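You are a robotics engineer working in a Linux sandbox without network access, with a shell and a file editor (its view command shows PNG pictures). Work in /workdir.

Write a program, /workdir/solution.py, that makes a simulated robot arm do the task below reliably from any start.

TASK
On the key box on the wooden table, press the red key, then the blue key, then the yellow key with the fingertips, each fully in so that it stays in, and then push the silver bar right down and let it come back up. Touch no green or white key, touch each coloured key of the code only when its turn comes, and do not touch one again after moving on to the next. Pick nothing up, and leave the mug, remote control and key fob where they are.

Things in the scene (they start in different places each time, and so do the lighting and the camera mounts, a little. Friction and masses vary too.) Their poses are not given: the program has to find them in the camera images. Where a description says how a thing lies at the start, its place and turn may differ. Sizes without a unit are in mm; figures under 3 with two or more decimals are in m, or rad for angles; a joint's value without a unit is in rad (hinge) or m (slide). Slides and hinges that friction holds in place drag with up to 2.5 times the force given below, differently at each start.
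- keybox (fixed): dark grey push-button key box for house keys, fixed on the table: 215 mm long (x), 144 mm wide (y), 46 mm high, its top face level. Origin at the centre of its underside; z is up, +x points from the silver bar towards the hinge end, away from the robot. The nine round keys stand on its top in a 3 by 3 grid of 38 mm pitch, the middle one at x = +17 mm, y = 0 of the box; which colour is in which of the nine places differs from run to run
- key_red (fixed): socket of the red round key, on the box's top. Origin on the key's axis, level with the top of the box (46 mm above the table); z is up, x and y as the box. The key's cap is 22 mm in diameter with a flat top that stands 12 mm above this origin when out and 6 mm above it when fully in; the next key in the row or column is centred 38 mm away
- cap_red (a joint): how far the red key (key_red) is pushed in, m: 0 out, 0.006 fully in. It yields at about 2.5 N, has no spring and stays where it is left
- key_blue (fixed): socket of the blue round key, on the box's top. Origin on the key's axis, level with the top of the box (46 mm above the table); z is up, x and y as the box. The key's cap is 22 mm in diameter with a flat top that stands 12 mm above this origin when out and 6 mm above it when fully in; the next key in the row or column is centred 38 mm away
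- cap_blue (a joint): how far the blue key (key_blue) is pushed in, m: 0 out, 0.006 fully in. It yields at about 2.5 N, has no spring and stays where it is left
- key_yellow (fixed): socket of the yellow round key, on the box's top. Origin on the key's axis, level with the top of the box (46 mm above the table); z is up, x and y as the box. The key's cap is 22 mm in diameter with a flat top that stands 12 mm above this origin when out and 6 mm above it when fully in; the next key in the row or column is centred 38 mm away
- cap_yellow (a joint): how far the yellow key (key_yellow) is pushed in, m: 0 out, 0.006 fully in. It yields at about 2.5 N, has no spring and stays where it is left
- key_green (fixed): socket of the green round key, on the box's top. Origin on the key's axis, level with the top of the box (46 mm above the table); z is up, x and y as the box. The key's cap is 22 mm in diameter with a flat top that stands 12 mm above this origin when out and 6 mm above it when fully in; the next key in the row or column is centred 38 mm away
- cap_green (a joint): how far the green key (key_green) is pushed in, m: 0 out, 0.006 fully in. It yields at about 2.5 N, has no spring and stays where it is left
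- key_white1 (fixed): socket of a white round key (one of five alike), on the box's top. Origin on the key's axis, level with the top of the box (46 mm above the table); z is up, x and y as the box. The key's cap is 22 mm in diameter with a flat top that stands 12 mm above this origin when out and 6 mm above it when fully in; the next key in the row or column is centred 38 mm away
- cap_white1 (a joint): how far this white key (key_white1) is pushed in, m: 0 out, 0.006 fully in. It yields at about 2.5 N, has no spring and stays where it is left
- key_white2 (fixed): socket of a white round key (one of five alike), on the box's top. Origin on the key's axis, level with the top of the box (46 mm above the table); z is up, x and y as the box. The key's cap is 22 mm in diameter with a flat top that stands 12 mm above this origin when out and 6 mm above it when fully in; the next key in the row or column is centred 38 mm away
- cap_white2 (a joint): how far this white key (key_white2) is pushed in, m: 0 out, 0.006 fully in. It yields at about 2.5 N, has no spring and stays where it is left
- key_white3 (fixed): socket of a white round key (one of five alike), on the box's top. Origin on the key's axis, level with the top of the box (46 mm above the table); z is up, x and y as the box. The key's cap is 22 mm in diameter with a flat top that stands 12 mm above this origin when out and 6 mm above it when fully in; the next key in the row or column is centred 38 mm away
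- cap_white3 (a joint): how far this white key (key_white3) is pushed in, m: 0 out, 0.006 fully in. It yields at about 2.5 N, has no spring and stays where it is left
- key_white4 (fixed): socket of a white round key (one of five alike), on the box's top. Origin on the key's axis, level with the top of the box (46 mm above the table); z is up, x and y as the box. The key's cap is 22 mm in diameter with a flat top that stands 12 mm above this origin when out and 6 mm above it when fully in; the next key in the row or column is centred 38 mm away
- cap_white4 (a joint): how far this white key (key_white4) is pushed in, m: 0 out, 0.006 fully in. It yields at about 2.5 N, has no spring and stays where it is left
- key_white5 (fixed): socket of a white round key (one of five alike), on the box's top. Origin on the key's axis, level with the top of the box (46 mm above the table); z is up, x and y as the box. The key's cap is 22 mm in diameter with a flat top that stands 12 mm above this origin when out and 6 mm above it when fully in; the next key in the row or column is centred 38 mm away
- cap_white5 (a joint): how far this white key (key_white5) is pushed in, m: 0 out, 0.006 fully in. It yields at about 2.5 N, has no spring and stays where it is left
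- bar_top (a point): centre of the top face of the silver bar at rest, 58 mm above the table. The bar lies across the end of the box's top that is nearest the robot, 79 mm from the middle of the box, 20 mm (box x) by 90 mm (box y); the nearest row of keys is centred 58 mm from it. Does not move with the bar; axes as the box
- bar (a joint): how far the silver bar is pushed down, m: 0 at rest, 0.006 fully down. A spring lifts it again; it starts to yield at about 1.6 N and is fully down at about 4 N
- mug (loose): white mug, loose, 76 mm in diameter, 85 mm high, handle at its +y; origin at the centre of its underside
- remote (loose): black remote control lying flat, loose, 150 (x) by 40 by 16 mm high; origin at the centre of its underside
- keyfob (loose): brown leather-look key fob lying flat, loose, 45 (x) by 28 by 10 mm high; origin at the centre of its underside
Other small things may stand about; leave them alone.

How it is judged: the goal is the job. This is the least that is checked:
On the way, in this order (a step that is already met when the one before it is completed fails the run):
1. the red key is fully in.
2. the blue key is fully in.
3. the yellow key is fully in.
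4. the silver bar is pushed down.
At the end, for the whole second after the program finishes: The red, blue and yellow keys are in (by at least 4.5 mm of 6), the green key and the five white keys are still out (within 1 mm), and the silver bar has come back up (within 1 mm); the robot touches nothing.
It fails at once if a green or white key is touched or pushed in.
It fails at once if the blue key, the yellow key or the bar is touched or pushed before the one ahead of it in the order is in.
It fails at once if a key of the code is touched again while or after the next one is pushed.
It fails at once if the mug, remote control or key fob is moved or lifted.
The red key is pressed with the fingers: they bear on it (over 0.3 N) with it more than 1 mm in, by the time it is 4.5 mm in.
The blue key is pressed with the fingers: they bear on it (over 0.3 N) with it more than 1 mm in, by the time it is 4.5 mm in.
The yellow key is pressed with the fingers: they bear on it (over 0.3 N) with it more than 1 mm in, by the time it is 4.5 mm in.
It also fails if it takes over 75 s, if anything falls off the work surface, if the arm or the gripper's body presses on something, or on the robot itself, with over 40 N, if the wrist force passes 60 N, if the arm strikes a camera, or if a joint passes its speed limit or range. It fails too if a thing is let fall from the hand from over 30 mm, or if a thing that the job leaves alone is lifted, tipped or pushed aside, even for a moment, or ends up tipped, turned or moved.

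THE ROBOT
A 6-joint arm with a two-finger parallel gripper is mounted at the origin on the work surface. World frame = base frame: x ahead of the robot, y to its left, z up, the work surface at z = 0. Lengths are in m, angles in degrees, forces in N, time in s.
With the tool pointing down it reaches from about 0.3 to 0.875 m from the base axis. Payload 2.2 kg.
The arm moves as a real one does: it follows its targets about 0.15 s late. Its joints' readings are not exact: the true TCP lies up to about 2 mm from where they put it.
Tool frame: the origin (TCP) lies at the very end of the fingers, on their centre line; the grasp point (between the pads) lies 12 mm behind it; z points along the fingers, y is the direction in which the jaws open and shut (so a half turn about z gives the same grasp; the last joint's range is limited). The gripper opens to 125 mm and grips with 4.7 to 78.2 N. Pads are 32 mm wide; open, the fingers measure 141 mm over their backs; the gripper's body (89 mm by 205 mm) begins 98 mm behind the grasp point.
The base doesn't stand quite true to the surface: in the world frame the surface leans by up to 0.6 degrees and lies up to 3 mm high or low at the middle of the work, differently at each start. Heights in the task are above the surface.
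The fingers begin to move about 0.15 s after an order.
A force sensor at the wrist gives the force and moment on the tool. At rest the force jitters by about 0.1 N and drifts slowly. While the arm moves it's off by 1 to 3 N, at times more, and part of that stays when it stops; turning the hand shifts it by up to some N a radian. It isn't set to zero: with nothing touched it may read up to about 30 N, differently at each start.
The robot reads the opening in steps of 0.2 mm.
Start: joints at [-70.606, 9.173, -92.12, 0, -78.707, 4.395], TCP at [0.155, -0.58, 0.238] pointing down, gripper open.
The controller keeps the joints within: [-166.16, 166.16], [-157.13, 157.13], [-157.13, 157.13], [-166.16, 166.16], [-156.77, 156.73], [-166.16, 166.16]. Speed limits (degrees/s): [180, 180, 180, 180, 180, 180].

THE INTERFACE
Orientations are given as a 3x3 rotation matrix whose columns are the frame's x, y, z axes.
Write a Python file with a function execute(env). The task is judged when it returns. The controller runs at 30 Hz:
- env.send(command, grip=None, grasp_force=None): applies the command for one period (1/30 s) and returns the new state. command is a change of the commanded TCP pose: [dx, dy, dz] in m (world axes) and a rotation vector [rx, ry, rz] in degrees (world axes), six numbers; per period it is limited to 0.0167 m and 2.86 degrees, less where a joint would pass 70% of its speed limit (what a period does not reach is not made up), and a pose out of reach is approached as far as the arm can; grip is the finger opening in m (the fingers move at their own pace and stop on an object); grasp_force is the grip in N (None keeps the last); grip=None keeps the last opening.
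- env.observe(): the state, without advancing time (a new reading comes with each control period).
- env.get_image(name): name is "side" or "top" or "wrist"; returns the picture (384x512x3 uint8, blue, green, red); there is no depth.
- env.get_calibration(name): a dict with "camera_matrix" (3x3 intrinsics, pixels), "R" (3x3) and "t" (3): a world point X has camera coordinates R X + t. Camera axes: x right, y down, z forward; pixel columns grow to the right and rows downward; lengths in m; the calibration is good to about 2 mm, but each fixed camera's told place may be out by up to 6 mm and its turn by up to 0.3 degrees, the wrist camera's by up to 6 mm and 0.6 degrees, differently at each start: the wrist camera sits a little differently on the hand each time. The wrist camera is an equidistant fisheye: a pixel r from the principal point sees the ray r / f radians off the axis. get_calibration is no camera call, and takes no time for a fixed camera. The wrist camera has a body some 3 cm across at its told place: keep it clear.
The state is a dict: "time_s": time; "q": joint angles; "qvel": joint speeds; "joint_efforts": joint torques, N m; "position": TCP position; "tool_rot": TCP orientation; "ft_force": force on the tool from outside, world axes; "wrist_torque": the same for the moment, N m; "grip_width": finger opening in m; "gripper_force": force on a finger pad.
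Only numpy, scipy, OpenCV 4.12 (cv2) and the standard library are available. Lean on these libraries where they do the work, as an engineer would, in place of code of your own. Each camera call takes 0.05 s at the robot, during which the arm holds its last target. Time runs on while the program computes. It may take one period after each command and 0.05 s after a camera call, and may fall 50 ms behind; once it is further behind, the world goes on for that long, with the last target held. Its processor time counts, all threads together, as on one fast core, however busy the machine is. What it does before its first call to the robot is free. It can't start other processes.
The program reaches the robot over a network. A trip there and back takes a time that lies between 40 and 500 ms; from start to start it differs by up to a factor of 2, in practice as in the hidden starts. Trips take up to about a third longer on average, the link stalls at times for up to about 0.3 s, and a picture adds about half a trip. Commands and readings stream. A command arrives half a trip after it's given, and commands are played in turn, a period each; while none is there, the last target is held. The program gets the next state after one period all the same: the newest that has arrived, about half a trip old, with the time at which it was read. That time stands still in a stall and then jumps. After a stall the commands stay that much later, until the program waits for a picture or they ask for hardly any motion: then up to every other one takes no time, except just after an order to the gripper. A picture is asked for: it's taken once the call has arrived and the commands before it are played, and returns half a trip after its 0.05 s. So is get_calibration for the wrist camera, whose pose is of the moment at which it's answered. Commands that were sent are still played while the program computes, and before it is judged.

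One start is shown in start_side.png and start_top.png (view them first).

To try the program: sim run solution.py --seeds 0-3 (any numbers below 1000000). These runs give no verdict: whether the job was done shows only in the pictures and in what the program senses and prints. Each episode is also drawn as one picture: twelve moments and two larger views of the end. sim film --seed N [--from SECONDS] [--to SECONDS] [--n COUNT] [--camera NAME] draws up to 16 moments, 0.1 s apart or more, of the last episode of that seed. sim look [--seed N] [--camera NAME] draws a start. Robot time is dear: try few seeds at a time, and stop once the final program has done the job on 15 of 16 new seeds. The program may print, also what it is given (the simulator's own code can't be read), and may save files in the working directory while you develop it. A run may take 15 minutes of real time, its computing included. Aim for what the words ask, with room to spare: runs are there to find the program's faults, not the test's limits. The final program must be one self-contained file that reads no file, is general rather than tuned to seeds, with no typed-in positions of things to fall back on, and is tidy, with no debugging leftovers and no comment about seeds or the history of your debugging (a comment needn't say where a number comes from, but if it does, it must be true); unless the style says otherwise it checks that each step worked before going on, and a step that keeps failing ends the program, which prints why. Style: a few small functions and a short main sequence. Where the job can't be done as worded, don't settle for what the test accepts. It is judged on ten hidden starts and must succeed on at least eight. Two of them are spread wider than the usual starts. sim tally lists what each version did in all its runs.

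View /workdir/start_side.png

View /workdir/start_top.png

```bash
cd /workdir; ls -la; sim --help; sim run --help; sim look --help; sim film --help
```

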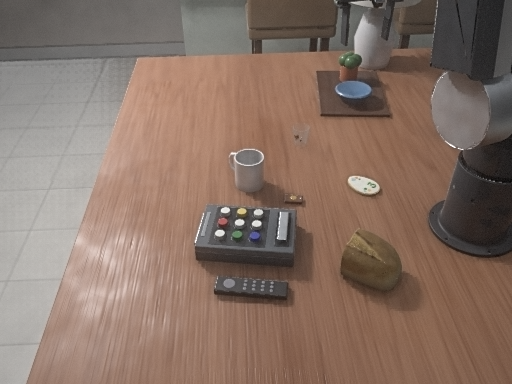

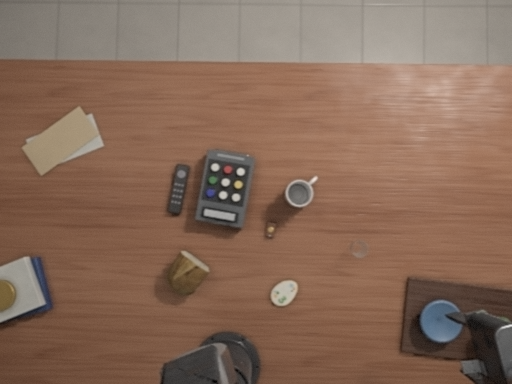

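```text
total 484
drwxr-xr-x  3 agent agent   4096 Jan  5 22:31 .
drwxr-xr-x 23 root  root    4096 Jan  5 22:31 ..
drwxr-xr-x  2 agent agent   4096 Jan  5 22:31 pics
-rw-r--r--  1 agent agent 246798 Jan  1  1970 start_side.png
-rw-r--r--  1 agent agent 230935 Jan  1  1970 start_top.png
usage: sim [-h] {run,look,film,tally} ...

positional arguments:
  {run,look,film,tally}

options:
  -h, --help            show this help message and exit
usage: sim run [-h] [--seeds SEEDS] [--film] program

positional arguments:
  program

options:
  -h, --help     show this help message and exit
  --seeds SEEDS
  --film
usage: sim look [-h] [--seed SEED] [--camera CAMERA]

options:
  -h, --help       show this help message and exit
  --seed SEED
  --camera CAMERA
usage: sim film [-h] [--seed SEED] [--from START] [--to STOP] [--n N]
                [--camera CAMERA]

options:
  -h, --help       show this help message and exit
  --seed SEED
  --from START
  --to STOP
  --n N
  --camera CAMERA
```

```bash
cd /workdir; for s in 0 1 2 3 4 5 6 7; do sim look --seed $s --camera top; done; sim look --seed 0 --camera wrist; sim look --seed 1 --camera side; ls pics; python3 -c "import cv2,scipy;print(cv2.__version__,scipy.__version__)"; sim tally
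```

```text
picture: /workdir/pics/look_1.png
picture: /workdir/pics/look_2.png
picture: /workdir/pics/look_3.png
picture: /workdir/pics/look_4.png
picture: /workdir/pics/look_5.png
picture: /workdir/pics/look_6.png
picture: /workdir/pics/look_7.png
picture: /workdir/pics/look_8.png
picture: /workdir/pics/look_9.png
picture: /workdir/pics/look_10.png
look_1.png
look_10.png
look_2.png
look_3.png
look_4.png
look_5.png
look_6.png
look_7.png
look_8.png
look_9.png
4.12.0 1.16.1
no runs yet
```

```bash
cd /workdir; python3 -c "
import cv2,numpy as np
im=[cv2.imread(f'pics/look_{i}.png') for i in range(1,11)]
print([i.shape for i in im])
im=[cv2.resize(i,(512,384)) for i in im]
cv2.imwrite('m.png',np.vstack([np.hstack(im[i*3:i*3+3]) for i in range(3)]))"
```

View /workdir/m.png

```text
[(384, 512, 3), (384, 512, 3), (384, 512, 3), (384, 512, 3), (384, 512, 3), (384, 512, 3), (384, 512, 3), (384, 512, 3), (384, 512, 3), (384, 512, 3)]
```

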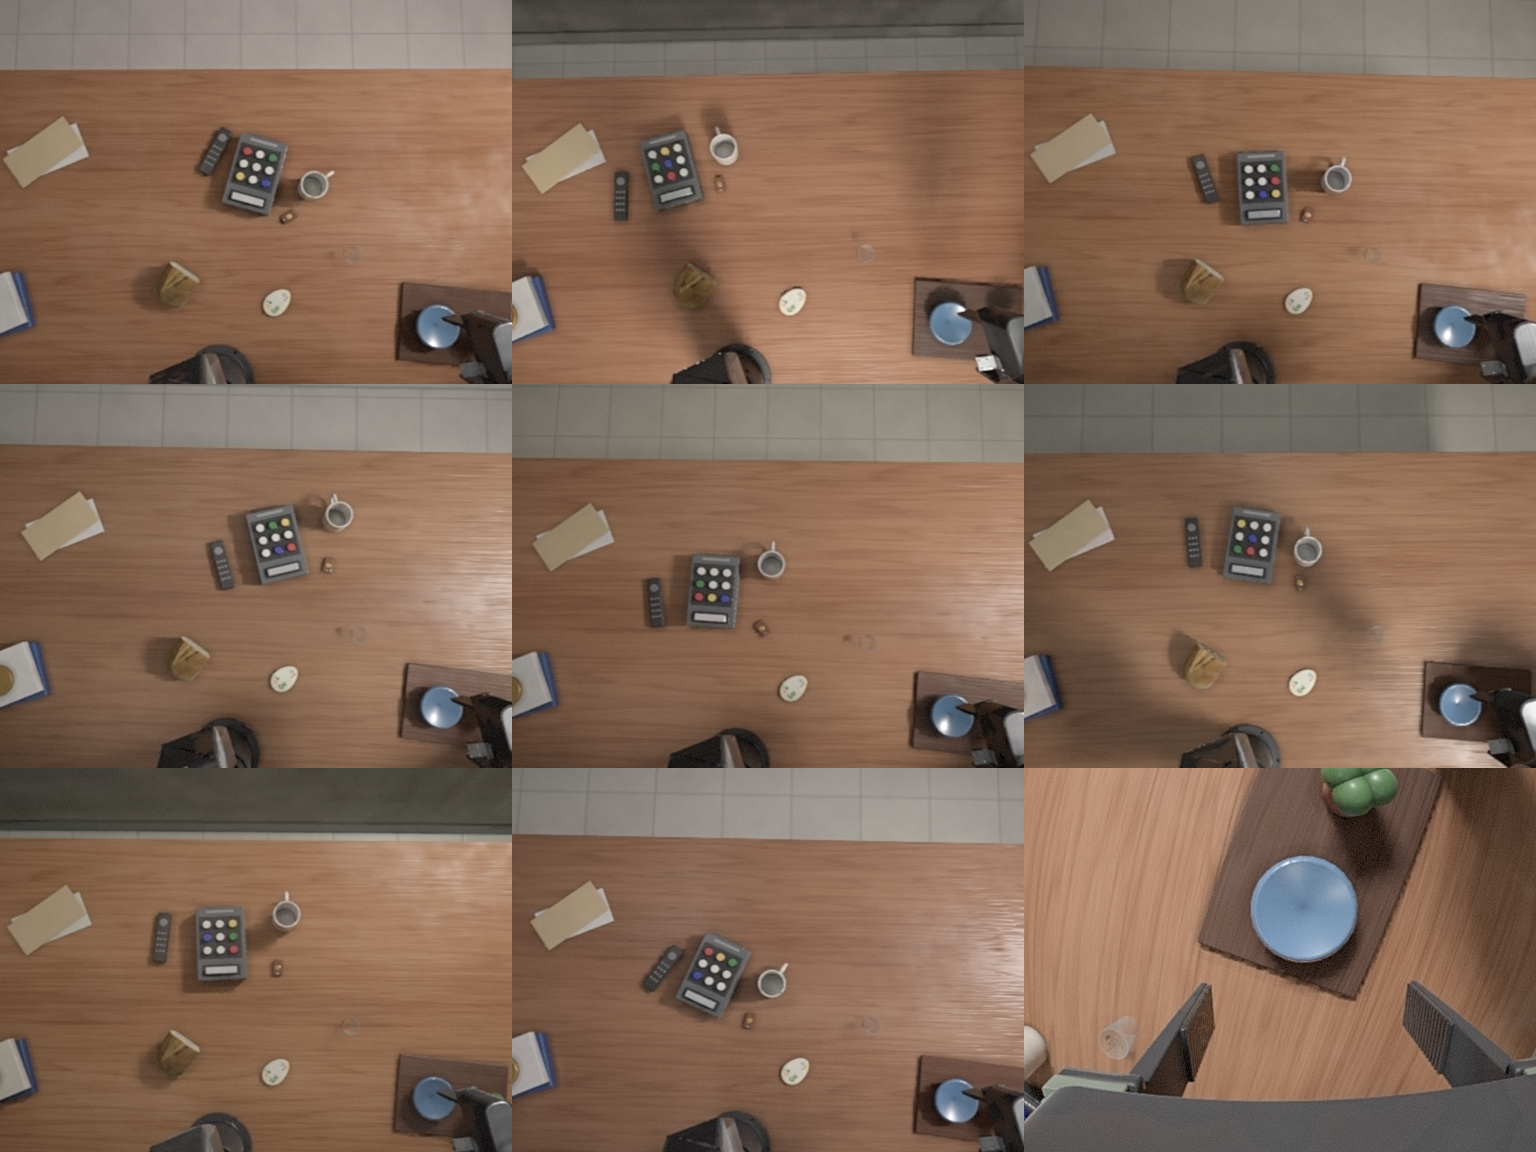

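```bash
cd /workdir; mkdir -p data; cat > probe0.py <<'E'
import numpy as np, pickle, cv2
def execute(env):
    np.set_printoptions(precision=4,suppress=True)
    s=env.observe(); print(s)
    d={}
    for n in ("top","side","wrist"):
        c=env.get_calibration(n); d[n]=(env.get_image(n),c); print(n,c, -np.array(c["R"]).T@c["t"], env.observe()["time_s"])
    c=d["wrist"][1]; R=np.array(s["tool_rot"])
    print("cam in tool",R.T@(-np.array(c["R"]).T@c["t"]-s["position"]),R.T@np.array(c["R"]).T)
    for i in range(75):
        s=env.send([0]*6,grip=0.0,grasp_force=20)
        if i%10==0: print(s["time_s"],s["grip_width"],s["ft_force"])
    cv2.imwrite("data/closed.png",cv2.resize(env.get_image("wrist"),None,fx=2,fy=2))
    pickle.dump(d,open("data/p0.pkl","wb"))
E
sim run probe0.py --seeds 0; ls data
```

```text
seed 0: ran (5.19 s)
  peaks (forces smoothed over 0.04 s; joint_speed as a share of its limit): {'wrist_N': 0.81, 'joint_speed': 0.0}
  printed:
    {'time_s': 0.0, 'q': array([-70.6005,   9.5249, -92.6893,   0.1348, -78.7127,   4.3919]), 'qvel': array([ 0.0252,  0.3462, -0.7285,  0.0649, -0.2647,  0.0172]), 'joint_efforts': array([ -0.0982, -39.4836,  29.9807,  -1.8236,  -0.0987,   0.0076]), 'position': array([ 0.1543, -0.5738,  0.2294]), 'tool_rot': array([[ 0.2585, -0.966 , -0.0032],
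           [-0.9659, -0.2585,  0.016 ],
           [-0.0163, -0.0011, -0.9999]]), 'ft_force': array([  3.7797,   7.3101, -12.2474]), 'wrist_torque': array([ 0.2436, -0.0122,  0.0688]), 'gripper_force': 0.0, 'grip_width': 0.12509499999999998}
    top {'camera_matrix': array([[402.7241,   0.    , 252.894 ],
           [  0.    , 402.7241, 195.4917],
           [  0.    ,   0.    ,   1.    ]]), 'R': array([[-0.0073, -1.    , -0.0035],
           [-0.995 ,  0.0077, -0.0992],
           [ 0.0992,  0.0028, -0.9951]]), 't': array([-0.0939,  0.5327,  1.1558])} [ 0.4147 -0.1012  1.2026] 0.2083
    side {'camera_matrix': array([[486.781 ,   0.    , 254.3868],
           [  0.    , 486.781 , 190.3602],
           [  0.    ,   0.    ,   1.    ]]), 'R': array([[-0.9998, -0.013 ,  0.0169],
           [-0.0213,  0.6139, -0.7891],
           [-0.0001, -0.7893, -0.614 ]]), 't': array([0.5266, 0.1218, 1.1073])} [0.5292 0.806  0.7671] 0.525
    wrist {'camera_matrix': array([[345.4644,   0.    , 259.1727],
           [  0.    , 345.4644, 188.6051],
           [  0.    ,   0.    ,   1.    ]]), 'R': array([[-0.9661, -0.2581, -0.0013],
           [-0.249 ,  0.9304,  0.2689],
           [-0.0682,  0.2601, -0.9632]]), 't': array([0.0158, 0.5366, 0.5988])} [ 0.1897 -0.6509  0.4325] 1.0
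    cam in tool [ 0.0803 -0.0145 -0.2044] [[-0.0003 -0.9674 -0.2531]
     [ 1.     -0.0003 -0.0003]
     [ 0.0002 -0.2531  0.9674]]
    1.0333 0.12509499999999998 [  3.7097   7.5585 -12.6912]
    1.3583 0.12056399999999999 [  3.6264   7.4904 -12.7596]
    1.7083 0.028959 [  3.7772   7.5321 -12.6011]
    2.025 0.000394 [  3.6465   7.6607 -12.7961]
    2.375 0.000394 [  3.6713   7.4616 -12.7985]
    2.7 0.000394 [  3.7941   7.6782 -12.8565]
    3.0417 0.000394 [  3.6623   7.5784 -12.7715]
    3.375 0.000394 [  3.681    7.4707 -12.8361]
seed 0 drawn, picture: /workdir/pics/film_1_0.png
1 run
closed.png
p0.pkl
```

View /workdir/data/closed.png

View /workdir/pics/film_1_0.png

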